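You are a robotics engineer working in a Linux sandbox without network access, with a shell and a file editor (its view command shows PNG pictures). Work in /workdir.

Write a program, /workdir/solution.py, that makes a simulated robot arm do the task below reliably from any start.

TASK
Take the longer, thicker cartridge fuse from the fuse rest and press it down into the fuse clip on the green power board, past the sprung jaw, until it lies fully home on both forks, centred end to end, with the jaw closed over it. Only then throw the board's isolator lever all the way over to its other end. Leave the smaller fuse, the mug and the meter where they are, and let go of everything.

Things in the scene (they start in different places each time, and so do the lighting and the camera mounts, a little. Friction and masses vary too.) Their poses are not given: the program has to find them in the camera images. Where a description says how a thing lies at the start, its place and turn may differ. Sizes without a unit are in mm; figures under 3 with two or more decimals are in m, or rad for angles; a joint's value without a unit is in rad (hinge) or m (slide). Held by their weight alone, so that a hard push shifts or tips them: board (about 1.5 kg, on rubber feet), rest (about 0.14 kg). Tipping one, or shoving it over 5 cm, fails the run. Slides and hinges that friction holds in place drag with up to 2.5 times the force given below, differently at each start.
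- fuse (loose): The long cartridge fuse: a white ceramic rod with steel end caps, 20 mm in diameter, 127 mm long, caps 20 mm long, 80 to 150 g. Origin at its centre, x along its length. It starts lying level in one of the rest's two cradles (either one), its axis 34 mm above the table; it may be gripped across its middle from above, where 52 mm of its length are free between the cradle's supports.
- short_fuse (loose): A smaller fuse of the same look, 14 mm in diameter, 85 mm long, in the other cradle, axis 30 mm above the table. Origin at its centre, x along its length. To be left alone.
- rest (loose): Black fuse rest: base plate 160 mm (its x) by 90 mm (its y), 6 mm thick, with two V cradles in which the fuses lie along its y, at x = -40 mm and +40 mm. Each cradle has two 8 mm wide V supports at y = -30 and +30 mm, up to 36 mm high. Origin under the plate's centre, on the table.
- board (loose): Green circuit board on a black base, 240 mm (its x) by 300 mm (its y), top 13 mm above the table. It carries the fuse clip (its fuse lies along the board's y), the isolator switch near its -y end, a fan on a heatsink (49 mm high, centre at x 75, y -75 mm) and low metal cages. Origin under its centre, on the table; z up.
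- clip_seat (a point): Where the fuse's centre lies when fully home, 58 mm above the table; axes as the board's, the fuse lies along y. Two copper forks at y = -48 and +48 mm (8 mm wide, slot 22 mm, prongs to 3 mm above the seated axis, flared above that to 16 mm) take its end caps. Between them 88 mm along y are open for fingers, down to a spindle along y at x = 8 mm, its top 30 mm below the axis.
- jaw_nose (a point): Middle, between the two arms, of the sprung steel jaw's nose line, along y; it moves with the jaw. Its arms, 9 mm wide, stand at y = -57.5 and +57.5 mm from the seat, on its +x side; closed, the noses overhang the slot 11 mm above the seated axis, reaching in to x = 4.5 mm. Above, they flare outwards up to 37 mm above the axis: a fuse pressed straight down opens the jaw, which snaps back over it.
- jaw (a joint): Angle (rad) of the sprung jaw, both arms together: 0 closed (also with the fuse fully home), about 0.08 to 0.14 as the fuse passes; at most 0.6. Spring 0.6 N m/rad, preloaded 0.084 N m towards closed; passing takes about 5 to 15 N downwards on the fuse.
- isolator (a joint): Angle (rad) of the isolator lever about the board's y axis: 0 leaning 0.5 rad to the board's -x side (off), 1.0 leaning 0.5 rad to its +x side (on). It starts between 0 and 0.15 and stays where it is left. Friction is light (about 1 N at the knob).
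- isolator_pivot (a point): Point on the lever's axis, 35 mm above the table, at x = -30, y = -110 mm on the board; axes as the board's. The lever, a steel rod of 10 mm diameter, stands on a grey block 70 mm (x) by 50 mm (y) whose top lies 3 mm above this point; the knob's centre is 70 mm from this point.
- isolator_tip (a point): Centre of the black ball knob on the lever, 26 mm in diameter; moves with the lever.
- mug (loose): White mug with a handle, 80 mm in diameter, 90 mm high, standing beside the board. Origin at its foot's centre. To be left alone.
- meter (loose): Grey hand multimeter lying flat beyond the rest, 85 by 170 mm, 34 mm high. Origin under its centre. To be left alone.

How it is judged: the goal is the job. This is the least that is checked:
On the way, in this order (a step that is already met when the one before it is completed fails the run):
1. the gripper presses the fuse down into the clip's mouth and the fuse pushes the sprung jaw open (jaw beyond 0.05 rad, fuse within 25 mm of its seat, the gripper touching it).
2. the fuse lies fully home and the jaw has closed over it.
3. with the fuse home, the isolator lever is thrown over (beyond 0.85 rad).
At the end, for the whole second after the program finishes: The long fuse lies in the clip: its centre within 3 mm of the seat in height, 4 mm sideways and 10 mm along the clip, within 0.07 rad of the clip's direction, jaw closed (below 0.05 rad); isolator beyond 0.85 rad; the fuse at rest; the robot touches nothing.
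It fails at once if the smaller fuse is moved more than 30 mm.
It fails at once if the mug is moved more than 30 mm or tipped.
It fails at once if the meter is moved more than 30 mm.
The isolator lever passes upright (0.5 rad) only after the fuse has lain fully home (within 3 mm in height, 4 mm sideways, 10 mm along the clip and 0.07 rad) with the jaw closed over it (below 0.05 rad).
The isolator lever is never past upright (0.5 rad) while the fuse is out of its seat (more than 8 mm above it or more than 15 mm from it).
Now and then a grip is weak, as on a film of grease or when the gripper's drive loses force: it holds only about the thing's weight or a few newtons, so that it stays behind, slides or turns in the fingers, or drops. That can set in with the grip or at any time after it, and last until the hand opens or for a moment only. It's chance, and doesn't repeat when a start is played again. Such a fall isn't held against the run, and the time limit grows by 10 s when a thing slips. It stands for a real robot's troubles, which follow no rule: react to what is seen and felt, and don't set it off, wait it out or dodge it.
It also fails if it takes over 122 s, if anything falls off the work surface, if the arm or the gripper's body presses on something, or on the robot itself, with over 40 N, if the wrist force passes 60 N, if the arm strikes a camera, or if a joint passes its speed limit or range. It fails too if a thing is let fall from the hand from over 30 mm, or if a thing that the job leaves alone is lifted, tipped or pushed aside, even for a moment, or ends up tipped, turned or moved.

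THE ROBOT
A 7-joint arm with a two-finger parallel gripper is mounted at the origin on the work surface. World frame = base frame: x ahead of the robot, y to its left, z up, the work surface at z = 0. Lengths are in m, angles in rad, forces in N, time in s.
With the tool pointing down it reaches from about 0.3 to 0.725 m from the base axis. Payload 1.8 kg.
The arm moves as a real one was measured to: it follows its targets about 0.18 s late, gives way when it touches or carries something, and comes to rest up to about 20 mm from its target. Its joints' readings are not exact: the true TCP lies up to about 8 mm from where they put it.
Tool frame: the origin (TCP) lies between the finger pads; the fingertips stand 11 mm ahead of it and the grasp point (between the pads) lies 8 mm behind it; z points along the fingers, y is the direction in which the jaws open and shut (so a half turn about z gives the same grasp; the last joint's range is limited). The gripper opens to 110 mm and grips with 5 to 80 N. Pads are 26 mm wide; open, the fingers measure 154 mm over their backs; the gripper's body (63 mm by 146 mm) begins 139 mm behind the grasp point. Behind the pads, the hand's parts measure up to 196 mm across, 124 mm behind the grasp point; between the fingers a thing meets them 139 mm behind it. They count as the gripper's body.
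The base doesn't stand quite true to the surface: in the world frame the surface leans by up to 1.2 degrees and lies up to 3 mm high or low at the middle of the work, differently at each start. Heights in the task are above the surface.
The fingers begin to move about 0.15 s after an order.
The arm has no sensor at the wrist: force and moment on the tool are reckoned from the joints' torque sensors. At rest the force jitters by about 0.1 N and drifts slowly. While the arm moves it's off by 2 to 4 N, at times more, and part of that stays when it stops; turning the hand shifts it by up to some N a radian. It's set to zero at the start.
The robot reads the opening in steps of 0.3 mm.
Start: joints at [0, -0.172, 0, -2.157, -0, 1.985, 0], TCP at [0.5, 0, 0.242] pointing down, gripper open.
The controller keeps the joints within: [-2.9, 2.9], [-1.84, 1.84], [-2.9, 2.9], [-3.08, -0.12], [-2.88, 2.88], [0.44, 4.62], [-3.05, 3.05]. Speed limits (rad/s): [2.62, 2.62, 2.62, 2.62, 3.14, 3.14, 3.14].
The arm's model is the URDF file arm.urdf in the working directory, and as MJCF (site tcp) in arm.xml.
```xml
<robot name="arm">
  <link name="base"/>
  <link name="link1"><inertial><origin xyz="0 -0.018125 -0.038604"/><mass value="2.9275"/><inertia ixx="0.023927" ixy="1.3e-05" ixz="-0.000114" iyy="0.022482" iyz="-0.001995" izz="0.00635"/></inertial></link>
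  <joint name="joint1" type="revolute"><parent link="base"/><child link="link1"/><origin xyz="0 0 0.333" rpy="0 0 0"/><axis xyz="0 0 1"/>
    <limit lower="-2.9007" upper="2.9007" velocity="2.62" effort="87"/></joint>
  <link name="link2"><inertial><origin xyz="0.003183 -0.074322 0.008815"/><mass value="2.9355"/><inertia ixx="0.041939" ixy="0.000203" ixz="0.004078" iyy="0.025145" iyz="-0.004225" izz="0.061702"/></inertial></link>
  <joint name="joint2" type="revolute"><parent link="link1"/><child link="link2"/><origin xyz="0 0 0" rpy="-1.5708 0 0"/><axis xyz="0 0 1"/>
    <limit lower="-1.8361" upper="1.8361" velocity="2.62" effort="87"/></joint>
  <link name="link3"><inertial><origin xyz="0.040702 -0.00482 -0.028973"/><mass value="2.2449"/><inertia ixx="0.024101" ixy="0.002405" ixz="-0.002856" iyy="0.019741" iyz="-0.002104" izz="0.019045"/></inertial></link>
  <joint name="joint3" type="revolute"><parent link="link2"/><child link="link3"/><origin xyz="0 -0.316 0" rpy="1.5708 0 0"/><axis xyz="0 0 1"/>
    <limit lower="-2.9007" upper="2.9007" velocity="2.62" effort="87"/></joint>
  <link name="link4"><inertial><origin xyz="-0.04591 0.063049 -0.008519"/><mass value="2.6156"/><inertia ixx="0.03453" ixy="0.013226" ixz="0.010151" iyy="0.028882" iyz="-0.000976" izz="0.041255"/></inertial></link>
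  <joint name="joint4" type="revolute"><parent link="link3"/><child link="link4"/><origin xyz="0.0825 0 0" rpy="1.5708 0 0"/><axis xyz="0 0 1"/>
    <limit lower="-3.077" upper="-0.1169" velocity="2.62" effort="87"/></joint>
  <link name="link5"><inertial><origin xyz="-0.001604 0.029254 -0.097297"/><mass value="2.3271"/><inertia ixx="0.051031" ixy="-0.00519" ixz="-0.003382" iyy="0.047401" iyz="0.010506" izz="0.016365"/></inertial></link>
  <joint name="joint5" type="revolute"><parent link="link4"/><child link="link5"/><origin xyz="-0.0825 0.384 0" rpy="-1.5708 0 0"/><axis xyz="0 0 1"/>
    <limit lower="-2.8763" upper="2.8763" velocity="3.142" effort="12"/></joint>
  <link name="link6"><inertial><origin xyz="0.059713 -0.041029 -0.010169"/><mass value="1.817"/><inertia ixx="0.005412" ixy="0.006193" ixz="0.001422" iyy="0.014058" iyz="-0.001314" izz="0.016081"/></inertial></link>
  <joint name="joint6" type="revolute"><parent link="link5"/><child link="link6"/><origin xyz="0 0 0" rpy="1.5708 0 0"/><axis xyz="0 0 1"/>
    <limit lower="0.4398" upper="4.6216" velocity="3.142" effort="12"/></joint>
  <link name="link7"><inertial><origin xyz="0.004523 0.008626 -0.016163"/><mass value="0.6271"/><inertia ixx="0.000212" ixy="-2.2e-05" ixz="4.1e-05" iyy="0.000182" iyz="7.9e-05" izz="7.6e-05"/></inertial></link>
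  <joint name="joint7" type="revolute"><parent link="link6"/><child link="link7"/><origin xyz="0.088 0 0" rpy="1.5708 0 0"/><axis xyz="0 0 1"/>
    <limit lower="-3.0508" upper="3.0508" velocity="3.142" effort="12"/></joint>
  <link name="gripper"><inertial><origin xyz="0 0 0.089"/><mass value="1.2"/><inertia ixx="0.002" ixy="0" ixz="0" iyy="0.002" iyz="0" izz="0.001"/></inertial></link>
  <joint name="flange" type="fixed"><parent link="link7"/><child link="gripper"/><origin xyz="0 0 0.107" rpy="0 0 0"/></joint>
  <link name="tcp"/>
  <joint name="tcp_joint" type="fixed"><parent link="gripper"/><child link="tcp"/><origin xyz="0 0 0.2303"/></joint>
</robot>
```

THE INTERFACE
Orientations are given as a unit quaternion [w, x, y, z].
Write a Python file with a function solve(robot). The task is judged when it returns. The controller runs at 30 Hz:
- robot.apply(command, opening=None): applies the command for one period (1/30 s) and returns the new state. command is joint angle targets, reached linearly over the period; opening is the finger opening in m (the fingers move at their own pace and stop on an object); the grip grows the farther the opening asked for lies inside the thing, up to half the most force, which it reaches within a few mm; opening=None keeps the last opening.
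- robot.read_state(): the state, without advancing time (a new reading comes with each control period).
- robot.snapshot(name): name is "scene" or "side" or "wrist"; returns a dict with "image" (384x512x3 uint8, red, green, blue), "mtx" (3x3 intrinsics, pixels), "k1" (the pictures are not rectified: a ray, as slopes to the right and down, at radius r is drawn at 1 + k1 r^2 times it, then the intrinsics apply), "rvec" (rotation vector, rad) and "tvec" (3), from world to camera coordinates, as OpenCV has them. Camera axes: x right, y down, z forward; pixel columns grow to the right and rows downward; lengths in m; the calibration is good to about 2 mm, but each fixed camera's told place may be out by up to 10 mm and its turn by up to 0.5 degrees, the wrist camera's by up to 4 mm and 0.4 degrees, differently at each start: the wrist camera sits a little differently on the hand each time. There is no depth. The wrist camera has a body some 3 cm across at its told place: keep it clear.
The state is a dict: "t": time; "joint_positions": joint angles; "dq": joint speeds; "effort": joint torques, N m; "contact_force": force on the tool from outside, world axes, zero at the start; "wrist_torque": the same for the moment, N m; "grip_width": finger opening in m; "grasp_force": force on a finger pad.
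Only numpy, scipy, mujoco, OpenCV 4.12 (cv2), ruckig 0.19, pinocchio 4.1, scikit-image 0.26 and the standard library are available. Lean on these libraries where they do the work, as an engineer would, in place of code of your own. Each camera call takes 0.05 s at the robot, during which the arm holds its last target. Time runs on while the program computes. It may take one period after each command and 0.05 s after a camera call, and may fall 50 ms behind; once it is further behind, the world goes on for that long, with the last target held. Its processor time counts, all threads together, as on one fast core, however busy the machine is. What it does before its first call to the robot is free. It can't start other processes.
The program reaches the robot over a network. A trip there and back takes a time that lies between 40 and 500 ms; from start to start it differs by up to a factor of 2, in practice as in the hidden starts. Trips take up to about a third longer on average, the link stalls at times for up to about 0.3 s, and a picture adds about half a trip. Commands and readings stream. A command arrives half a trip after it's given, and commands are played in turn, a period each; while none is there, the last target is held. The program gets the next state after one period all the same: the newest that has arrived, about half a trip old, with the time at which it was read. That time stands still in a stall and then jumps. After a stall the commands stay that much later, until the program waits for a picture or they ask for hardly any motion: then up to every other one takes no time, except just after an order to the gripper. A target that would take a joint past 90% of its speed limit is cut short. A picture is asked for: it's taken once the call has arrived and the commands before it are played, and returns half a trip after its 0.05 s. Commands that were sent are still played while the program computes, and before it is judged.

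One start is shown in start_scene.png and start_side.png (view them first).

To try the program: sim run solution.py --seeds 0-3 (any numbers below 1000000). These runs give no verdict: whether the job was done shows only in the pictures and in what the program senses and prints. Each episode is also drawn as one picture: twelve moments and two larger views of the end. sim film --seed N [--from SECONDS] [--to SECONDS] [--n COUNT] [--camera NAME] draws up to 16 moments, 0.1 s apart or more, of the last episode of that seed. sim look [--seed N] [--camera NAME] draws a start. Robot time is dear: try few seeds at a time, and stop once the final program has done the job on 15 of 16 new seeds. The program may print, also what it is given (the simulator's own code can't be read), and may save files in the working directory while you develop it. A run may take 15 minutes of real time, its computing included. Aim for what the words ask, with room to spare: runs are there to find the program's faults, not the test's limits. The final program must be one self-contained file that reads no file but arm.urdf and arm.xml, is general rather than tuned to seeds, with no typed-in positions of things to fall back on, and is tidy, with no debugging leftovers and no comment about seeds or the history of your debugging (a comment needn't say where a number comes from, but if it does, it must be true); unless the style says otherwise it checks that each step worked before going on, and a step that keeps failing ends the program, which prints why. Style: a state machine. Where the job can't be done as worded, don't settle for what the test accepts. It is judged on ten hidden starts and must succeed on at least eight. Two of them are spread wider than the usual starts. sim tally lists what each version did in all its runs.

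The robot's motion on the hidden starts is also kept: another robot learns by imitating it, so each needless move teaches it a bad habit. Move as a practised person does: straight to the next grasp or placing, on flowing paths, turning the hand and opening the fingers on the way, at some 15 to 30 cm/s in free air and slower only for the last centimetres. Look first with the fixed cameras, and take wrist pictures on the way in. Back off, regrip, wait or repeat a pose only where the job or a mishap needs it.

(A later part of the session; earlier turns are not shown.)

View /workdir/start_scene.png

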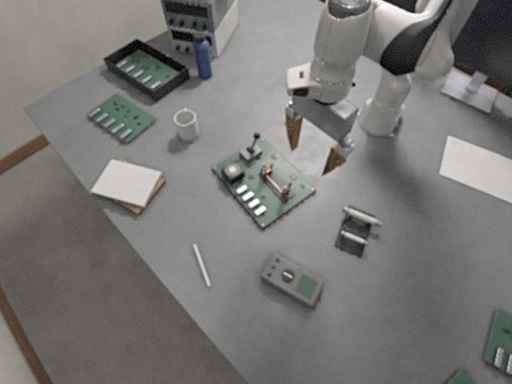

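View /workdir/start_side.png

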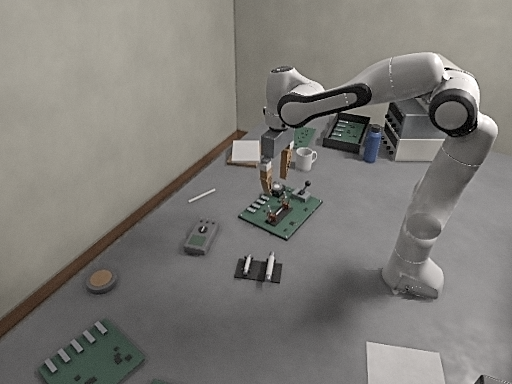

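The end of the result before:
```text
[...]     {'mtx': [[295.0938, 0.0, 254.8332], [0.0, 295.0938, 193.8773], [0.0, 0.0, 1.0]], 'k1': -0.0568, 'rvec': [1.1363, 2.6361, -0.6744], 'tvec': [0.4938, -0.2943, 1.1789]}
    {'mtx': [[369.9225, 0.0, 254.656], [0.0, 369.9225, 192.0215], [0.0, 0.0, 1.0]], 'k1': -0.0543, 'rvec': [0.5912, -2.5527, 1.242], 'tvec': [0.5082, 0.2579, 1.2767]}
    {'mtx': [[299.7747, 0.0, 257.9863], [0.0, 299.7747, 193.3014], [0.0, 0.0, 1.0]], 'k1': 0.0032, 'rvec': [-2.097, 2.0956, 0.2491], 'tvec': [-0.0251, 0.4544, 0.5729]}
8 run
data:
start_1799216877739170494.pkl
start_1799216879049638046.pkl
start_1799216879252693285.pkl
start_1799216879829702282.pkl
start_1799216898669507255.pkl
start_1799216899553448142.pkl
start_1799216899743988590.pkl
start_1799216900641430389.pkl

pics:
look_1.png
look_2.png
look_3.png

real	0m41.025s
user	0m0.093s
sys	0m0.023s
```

```bash
cd /workdir; python -c "
import pickle,glob,cv2,numpy as np,os
tv=[.4817,.4592,.4996,.4978,.4458,.5201,.4733,.4938]
for f in glob.glob('data/start_1*'):
    d=pickle.load(open(f,'rb')); i=np.argmin(abs(np.array(tv)-d['scene']['tvec'][0])); os.rename(f,'data/s%d.pkl'%i)
for k in (0,1):
  rows=[]
  for i in range(4*k,4*k+4):
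    d=pickle.load(open('data/s%d.pkl'%i,'rb'))
    rows.append(np.hstack([d[n]['image'][...,::-1] for n in ('scene','side','wrist')]))
  cv2.imwrite('/tmp/m%d.png'%k,np.vstack(rows))
"
```

View /tmp/m0.png

View /tmp/m1.png

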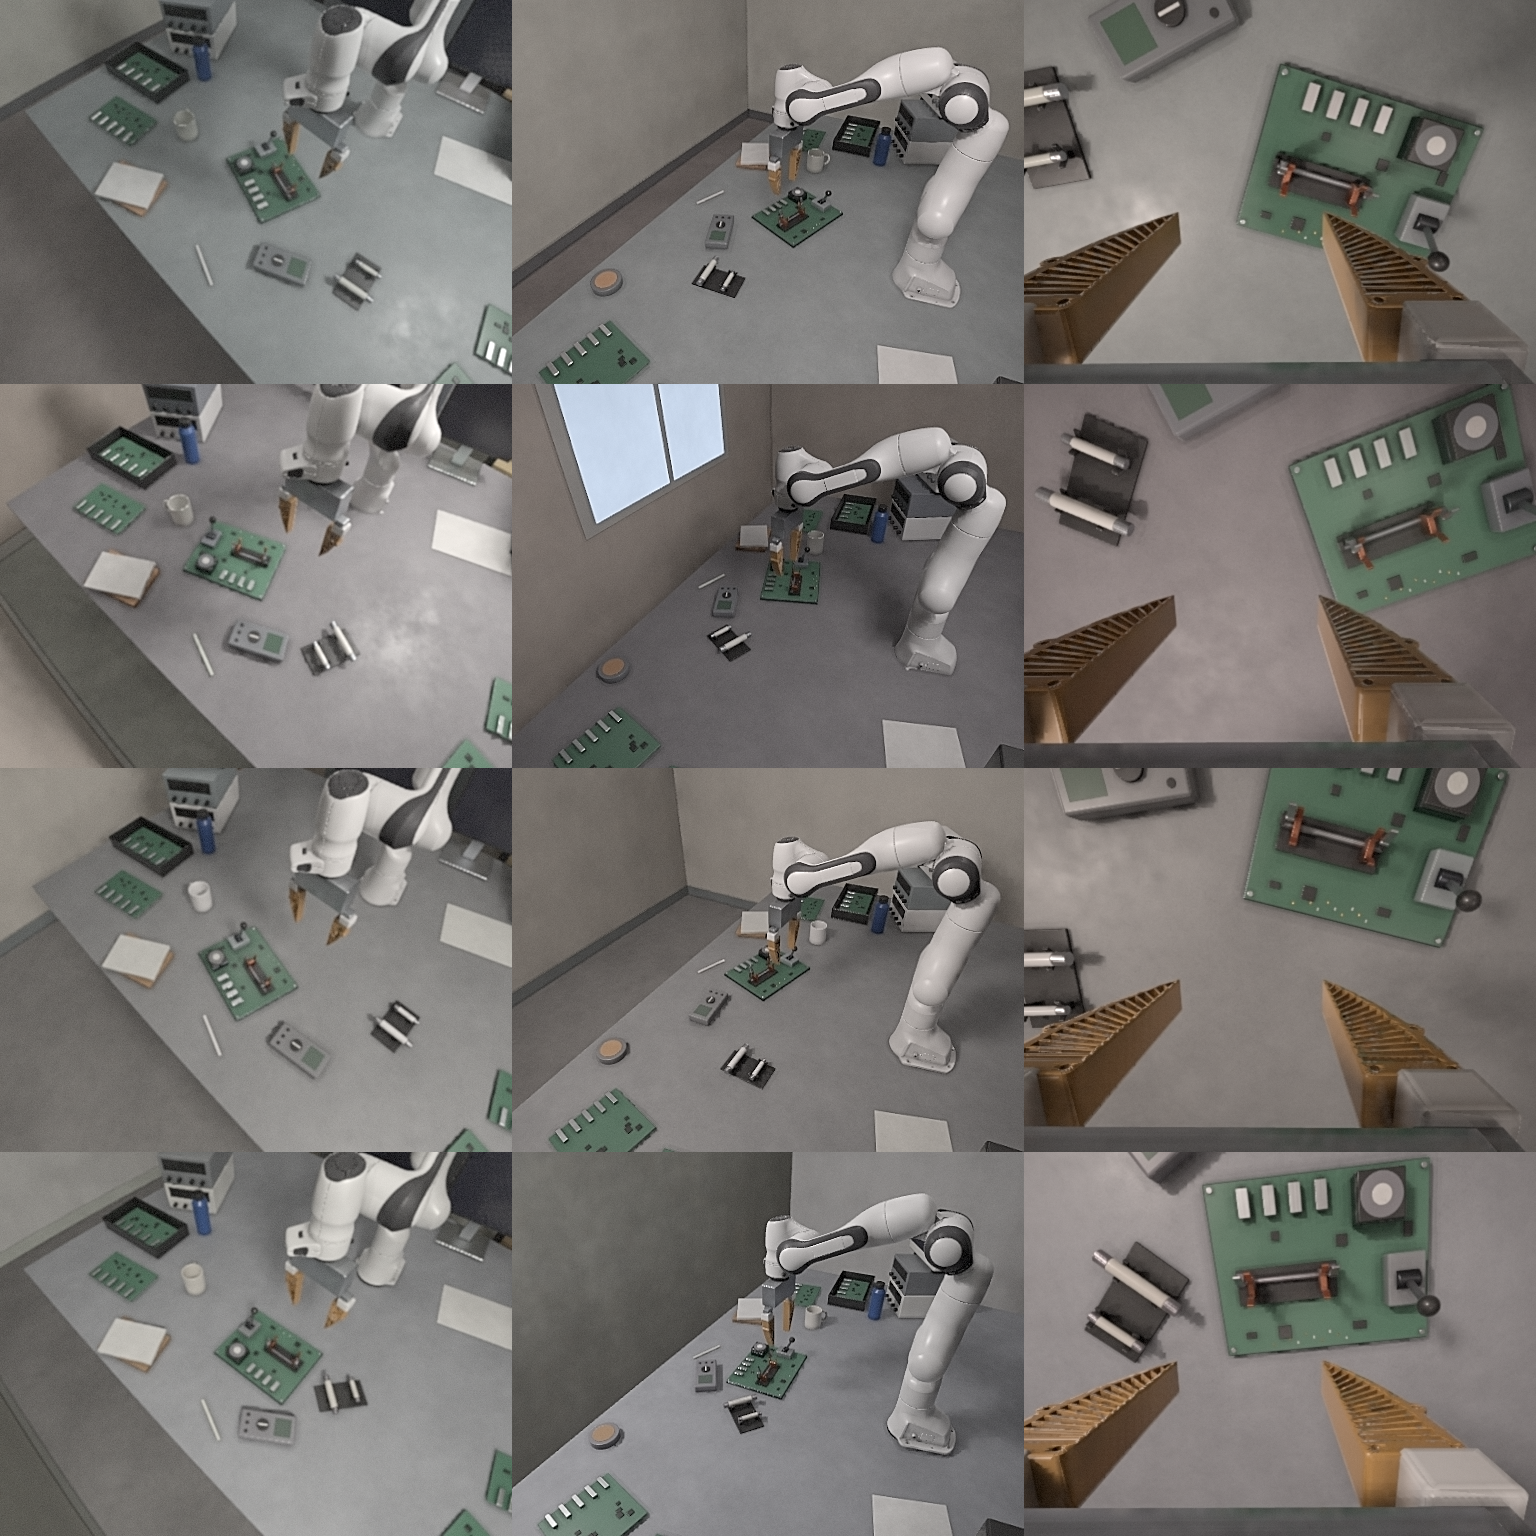

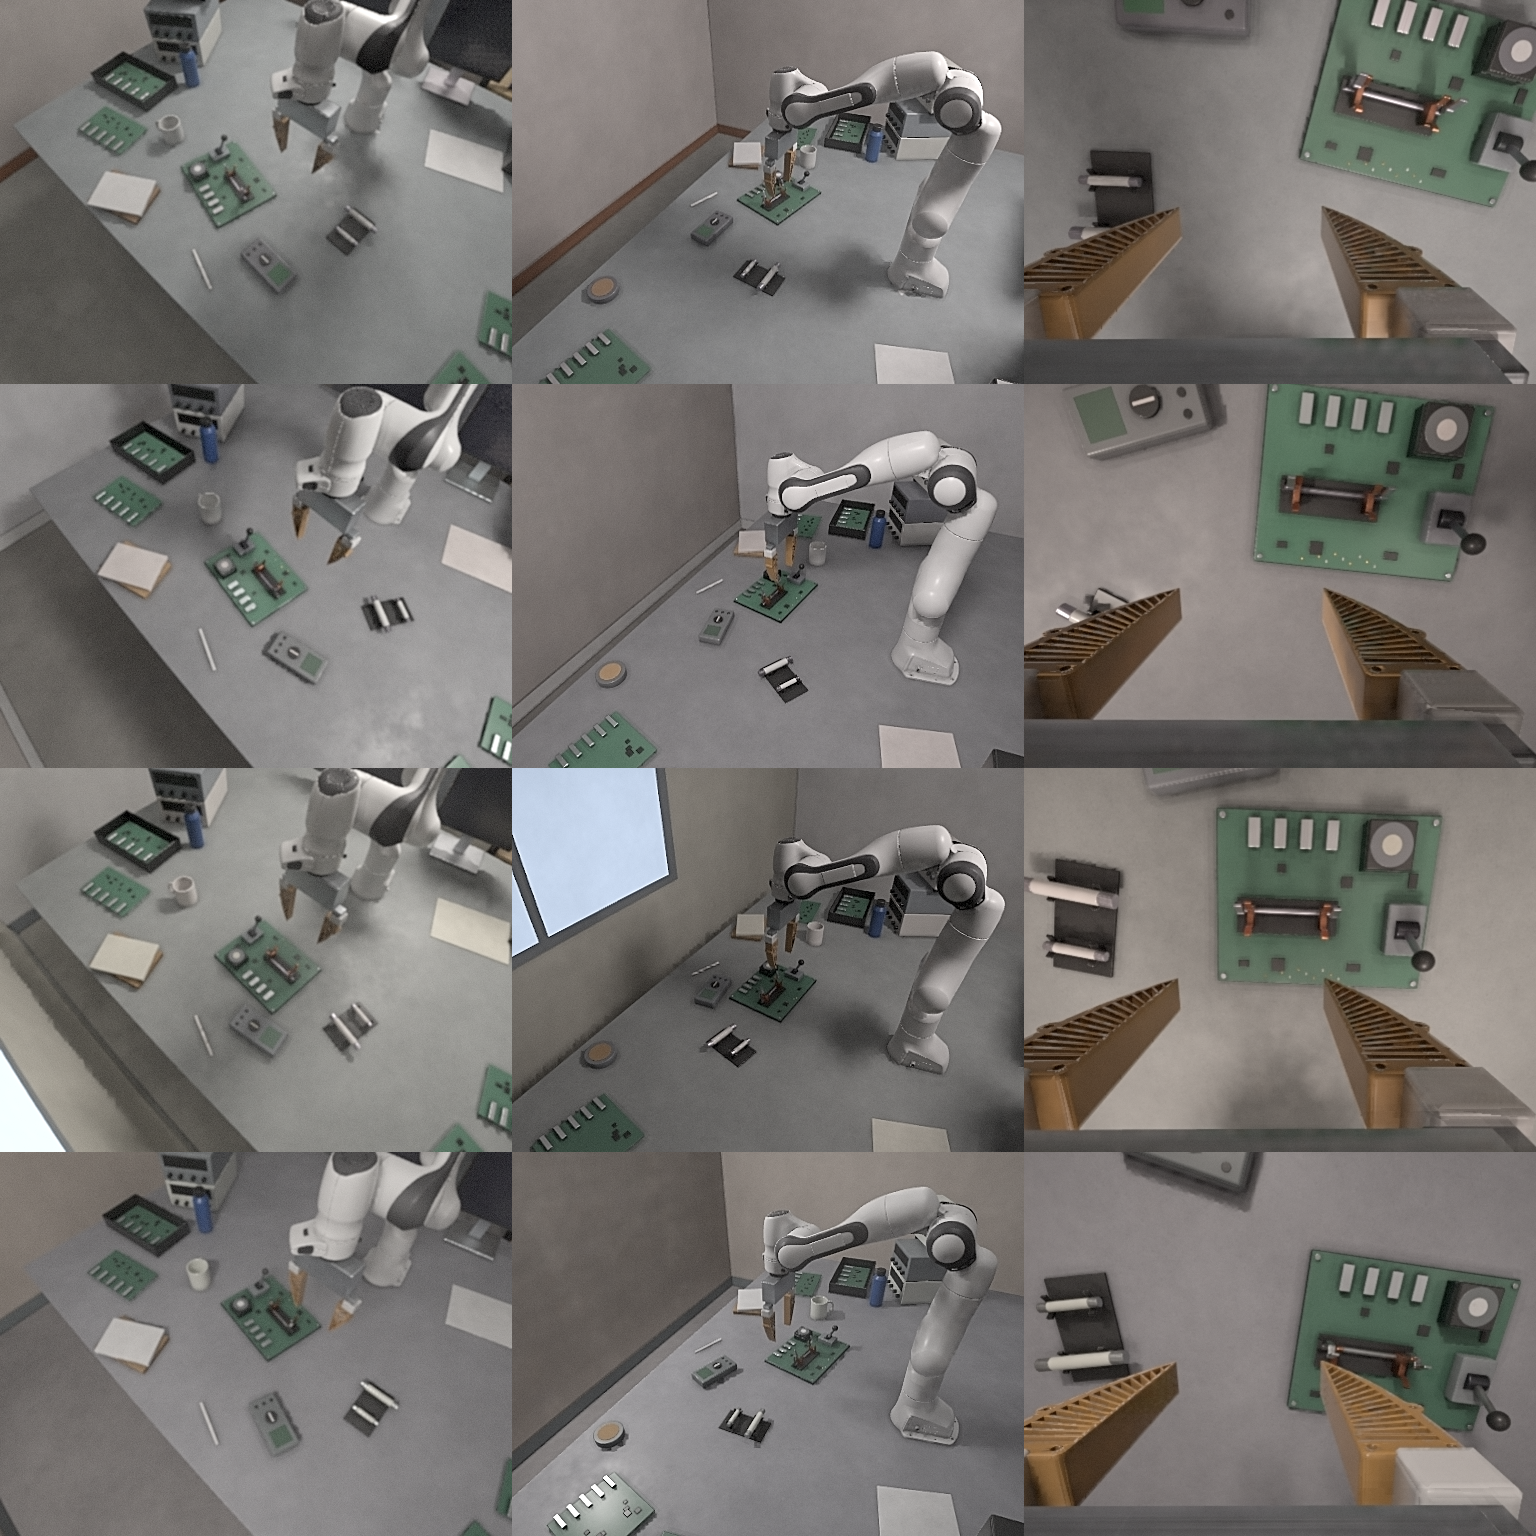

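```bash
cd /workdir; cat > dev/common.py <<'E'
import pickle,cv2,numpy as np,mujoco
np.set_printoptions(precision=4,suppress=True,linewidth=170)
M=mujoco.MjModel.from_xml_path('/workdir/arm.xml');D=mujoco.MjData(M)
def fk(q):
    D.qpos[:]=q;mujoco.mj_kinematics(M,D);T=np.eye(4);T[:3,:3]=D.site_xmat[0].reshape(3,3);T[:3,3]=D.site_xpos[0];return T
def ext(s):
    T=np.eye(4);T[:3,:3]=cv2.Rodrigues(np.array(s['rvec'],float))[0];T[:3,3]=s['tvec'];return T
def proj(s,P,T=None):
    T=ext(s) if T is None else T
    c=P@T[:3,:3].T+T[:3,3];u=c[...,:2]/c[...,2:];u=u*(1+s['k1']*(u**2).sum(-1,keepdims=True));K=np.array(s['mtx'])
    return u*[K[0,0],K[1,1]]+K[:2,2]
def load(i): return pickle.load(open('/workdir/data/s%d.pkl'%i,'rb'))
E
cd dev; python -c "
from common import *
d=load(0);T=fk(d['s']['joint_positions']);print(T);print(np.linalg.inv(ext(d['wrist'])@T))
for n in ('scene','side'):print(np.linalg.inv(ext(d[n])))
X,Y=np.meshgrid(np.arange(.85,.15,-.002),np.arange(.5,-.5,-.002),indexing='ij')
rows=[]
for i in (1,3,5,7):
  d=load(i);r=[]
  for n in ('scene','side','wrist'):
    u=proj(d[n],np.stack([X,Y,0*X+.013],-1)).astype('f4');r.append(cv2.remap(d[n]['image'],u,None,cv2.INTER_CUBIC)[...,::-1])
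  rows.append(np.hstack(r))
cv2.imwrite('/tmp/a.png',np.vstack(rows))
cv2.imwrite('/tmp/b.png',cv2.resize(load(6)['wrist']['image'][...,::-1],None,fx=3.5,fy=3.5,interpolation=cv2.INTER_CUBIC))
"
```

View /tmp/a.png

View /tmp/b.png

```text
[[ 1.     -0.     -0.0032  0.5   ]
 [-0.     -1.      0.      0.    ]
 [-0.0032 -0.     -1.      0.2403]
 [ 0.      0.      0.      1.    ]]
[[ 0.0006 -0.973  -0.2308  0.0751]
 [ 1.      0.0007 -0.0003  0.0249]
 [ 0.0005 -0.2308  0.973  -0.2105]
 [ 0.      0.      0.      1.    ]]
[[-0.6964  0.6231 -0.3562  0.9507]
 [ 0.7174  0.6173 -0.3228  0.227 ]
 [ 0.0187 -0.4804 -0.8769  0.9337]
 [ 0.      0.      0.      1.    ]]
[[-0.882  -0.2891  0.3722  0.0567]
 [-0.4711  0.52   -0.7125  0.9822]
 [ 0.0124 -0.8037 -0.5949  0.9804]
 [ 0.      0.      0.      1.    ]]
```

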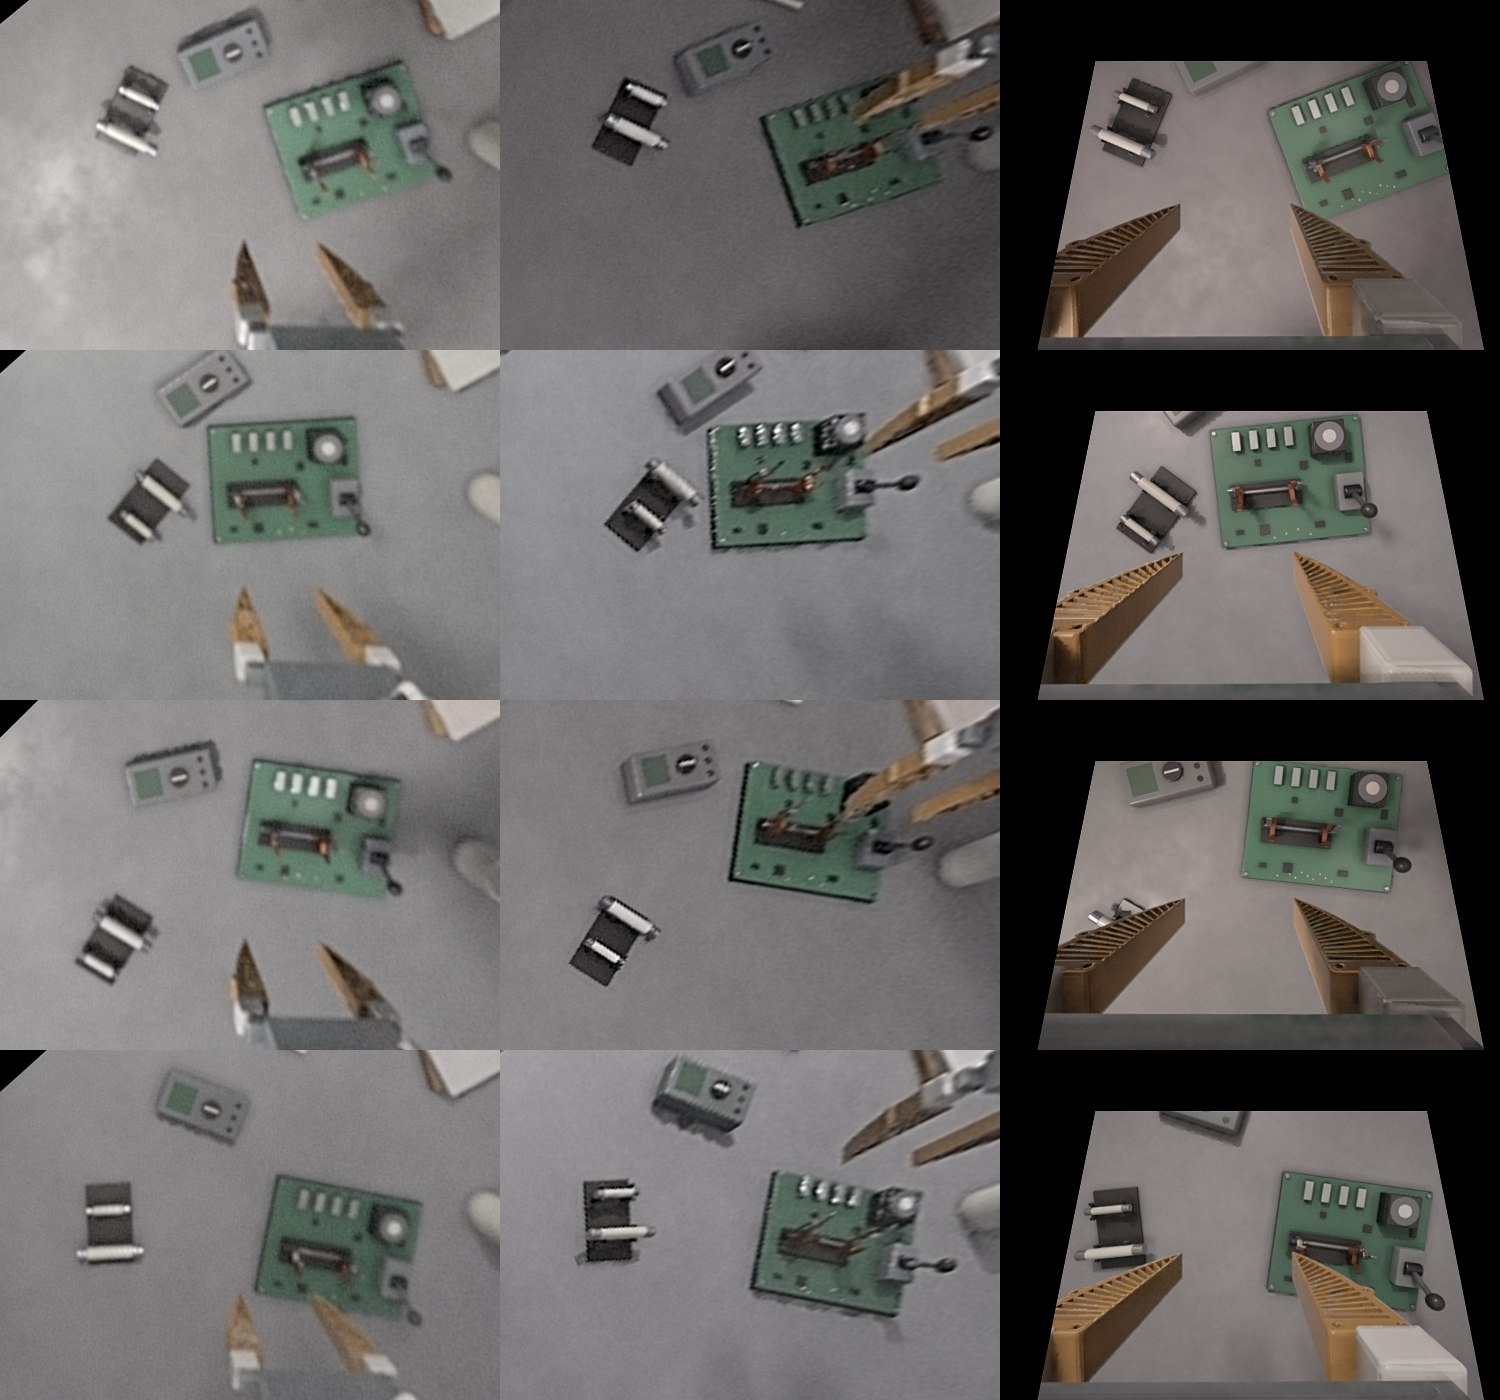

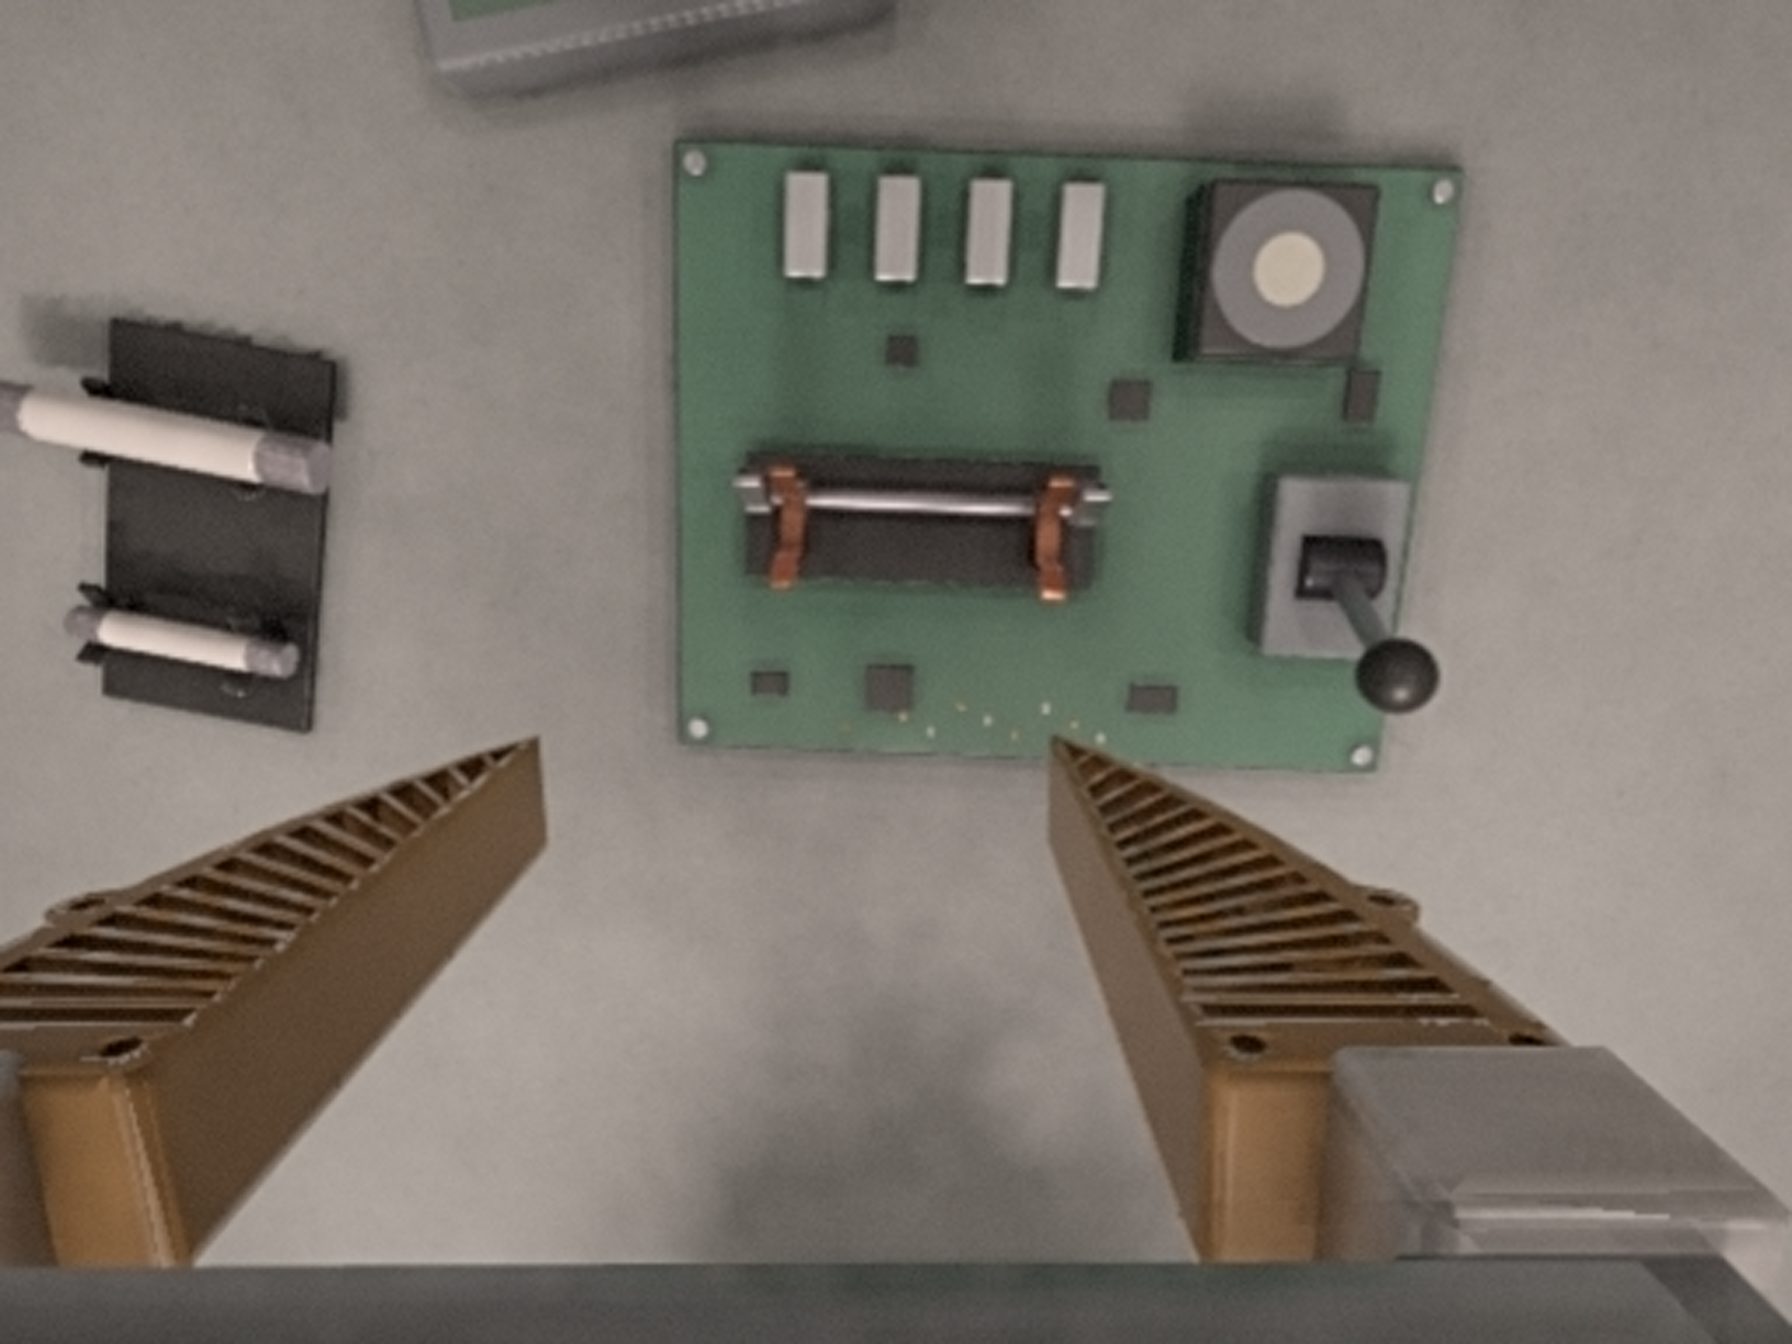

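```bash
cd /workdir/dev; cat > meas.py <<'E'
from common import *
from scipy.optimize import least_squares
from scipy.spatial.transform import Rotation as Rot
from scipy.ndimage import map_coordinates
def green(im):
    f=im.astype('f4'); f=f/np.median(f[::4,::4].reshape(-1,3),0); return f[...,1]-.5*(f[...,0]+f[...,2])
def pose(p):
    T=np.eye(4);T[:3,:3]=Rot.from_rotvec(p[3:]).as_matrix();T[:3,3]=p[:3];return T
def tr(T,P):return P@T[:3,:3].T+T[:3,3]
def coarse(d):
    X,Y=np.meshgrid(np.arange(.3,.8,.002),np.arange(-.35,.2,.002))
    s=d['scene'];g=cv2.remap(green(s['image']),proj(s,np.stack([X,Y,0*X+.013],-1)).astype('f4'),None,1)
    m=cv2.morphologyEx((g>.08).astype('u1'),cv2.MORPH_OPEN,np.ones((3,3)));c=max(cv2.findContours(m,0,1)[0],key=cv2.contourArea)
    (cx,cy),(w,h),a=cv2.minAreaRect(c);a=np.radians(a if w<h else a-90);a=(a+np.pi/2)%np.pi-np.pi/2
    return np.array([.3+cx*.002,-.35+cy*.002,0,0,0,a])
def fit(s,p0,hx=.12,hy=.15):
    g=cv2.GaussianBlur(green(s['image']),(0,0),.7);t=np.linspace(-.95,.95,50)[:,None];P=[];N=[]
    for n in ([1,0],[-1,0],[0,1],[0,-1]):
        n=np.array(n);P.append(np.c_[(n+t*[n[1],n[0]])*[hx,hy],0*t+.013]);N.append(np.tile([*n,0],(50,1)))
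    P=np.vstack(P);N=np.vstack(N);p=p0.copy()
    for r in (12,6,3,3):
        u=proj(s,tr(pose(p),P));tg=proj(s,tr(pose(p),P+1e-4*np.cross(N,[0,0,1])))-u;n=tg[:,::-1]*[1,-1];n/=np.linalg.norm(n,axis=1)[:,None]
        n*=np.sign((n*(proj(s,tr(pose(p),P+1e-4*N))-u)).sum(1))[:,None]
        o=np.arange(-r,r+.01,.25);S=u[:,None]+o[None,:,None]*n[:,None]
        pr=map_coordinates(g,[S[...,1],S[...,0]],order=3,cval=np.nan);dg=np.nan_to_num(pr[:,:-4]-pr[:,4:]);k=dg.argmax(1);ok=(dg.max(1)>.03)&np.isfinite(pr).all(1)&(pr.min(1)>-.05)
        tgt=u+o[k+2][:,None]*n
        f=lambda p:np.r_[((proj(s,tr(pose(p),P))-tgt)*n).sum(1)[ok],(p-p0)/[.02,.02,.01,.02,.02,.1]]
        p=least_squares(f,p,loss='cauchy',f_scale=.5).x
    return p,ok.sum(),np.median(abs(f(p)))
if __name__=='__main__':
  ims=[]
  for i in range(8):
    d=load(i);p0=coarse(d);p,n,e=fit(d['wrist'],p0);print(i,p0[[0,1,5]],p,n,e, fit(d['scene'],p0)[0][:3])
    X,Y=np.meshgrid(np.arange(.13,-.13,-.0005),np.arange(.16,-.16,-.0005),indexing='ij')
    ims.append(cv2.remap(d['wrist']['image'],proj(d['wrist'],tr(pose(p),np.stack([X,Y,0*X+.013],-1))).astype('f4'),None,2)[...,::-1])
  cv2.imwrite('/tmp/a.png',np.vstack([np.hstack(ims[:3]),np.hstack(ims[3:6]),np.hstack(ims[6:]+[np.median(ims,0).astype('u1')])]))
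E
python meas.py
```

View /tmp/a.png

```text
0 [ 0.4789 -0.121  -0.3288] [ 0.4943 -0.1322  0.0012 -0.01   -0.0029 -0.2868] 63 0.18824215911631528 [ 0.4792 -0.1212 -0.    ]
1 [ 0.5667 -0.204   0.3097] [ 0.5711 -0.2169  0.0026 -0.0245  0.0307  0.3676] 117 0.2362884300408806 [ 0.562  -0.2129 -0.0155]
2 [ 0.6394 -0.1208 -0.2915] [ 0.6448 -0.1436 -0.0016 -0.0024 -0.0131 -0.2376] 106 0.24450769277134934 [ 0.6349 -0.1276  0.0005]
3 [ 0.5892 -0.0694  0.0576] [ 0.5878 -0.0798 -0.0045 -0.0159 -0.0257  0.1056] 142 0.23899776762807703 [ 0.5834 -0.0743 -0.0151]
4 [ 0.5827 -0.2192 -0.2995] [ 0.5833 -0.217   0.0087 -0.0015  0.0019 -0.2428] 34 0.20711042515301986 [ 0.5827 -0.2192  0.    ]
5 [ 0.5914 -0.1383 -0.1419] [ 0.5956 -0.1409  0.0006  0.0009  0.0012 -0.1592] 17 0.17309004746987544 [ 0.5912 -0.141  -0.0018]
6 [ 0.5571 -0.0694 -0.082 ] [ 0.5563 -0.083   0.0049 -0.001   0.0121 -0.0391] 61 0.1976344366288762 [ 0.5571 -0.0694  0.    ]
7 [ 0.4539 -0.1771 -0.1895] [ 0.4678 -0.1989 -0.0014 -0.0054 -0.0126 -0.1395] 105 0.026023302897300402 [ 0.452  -0.1808  0.0004]
```

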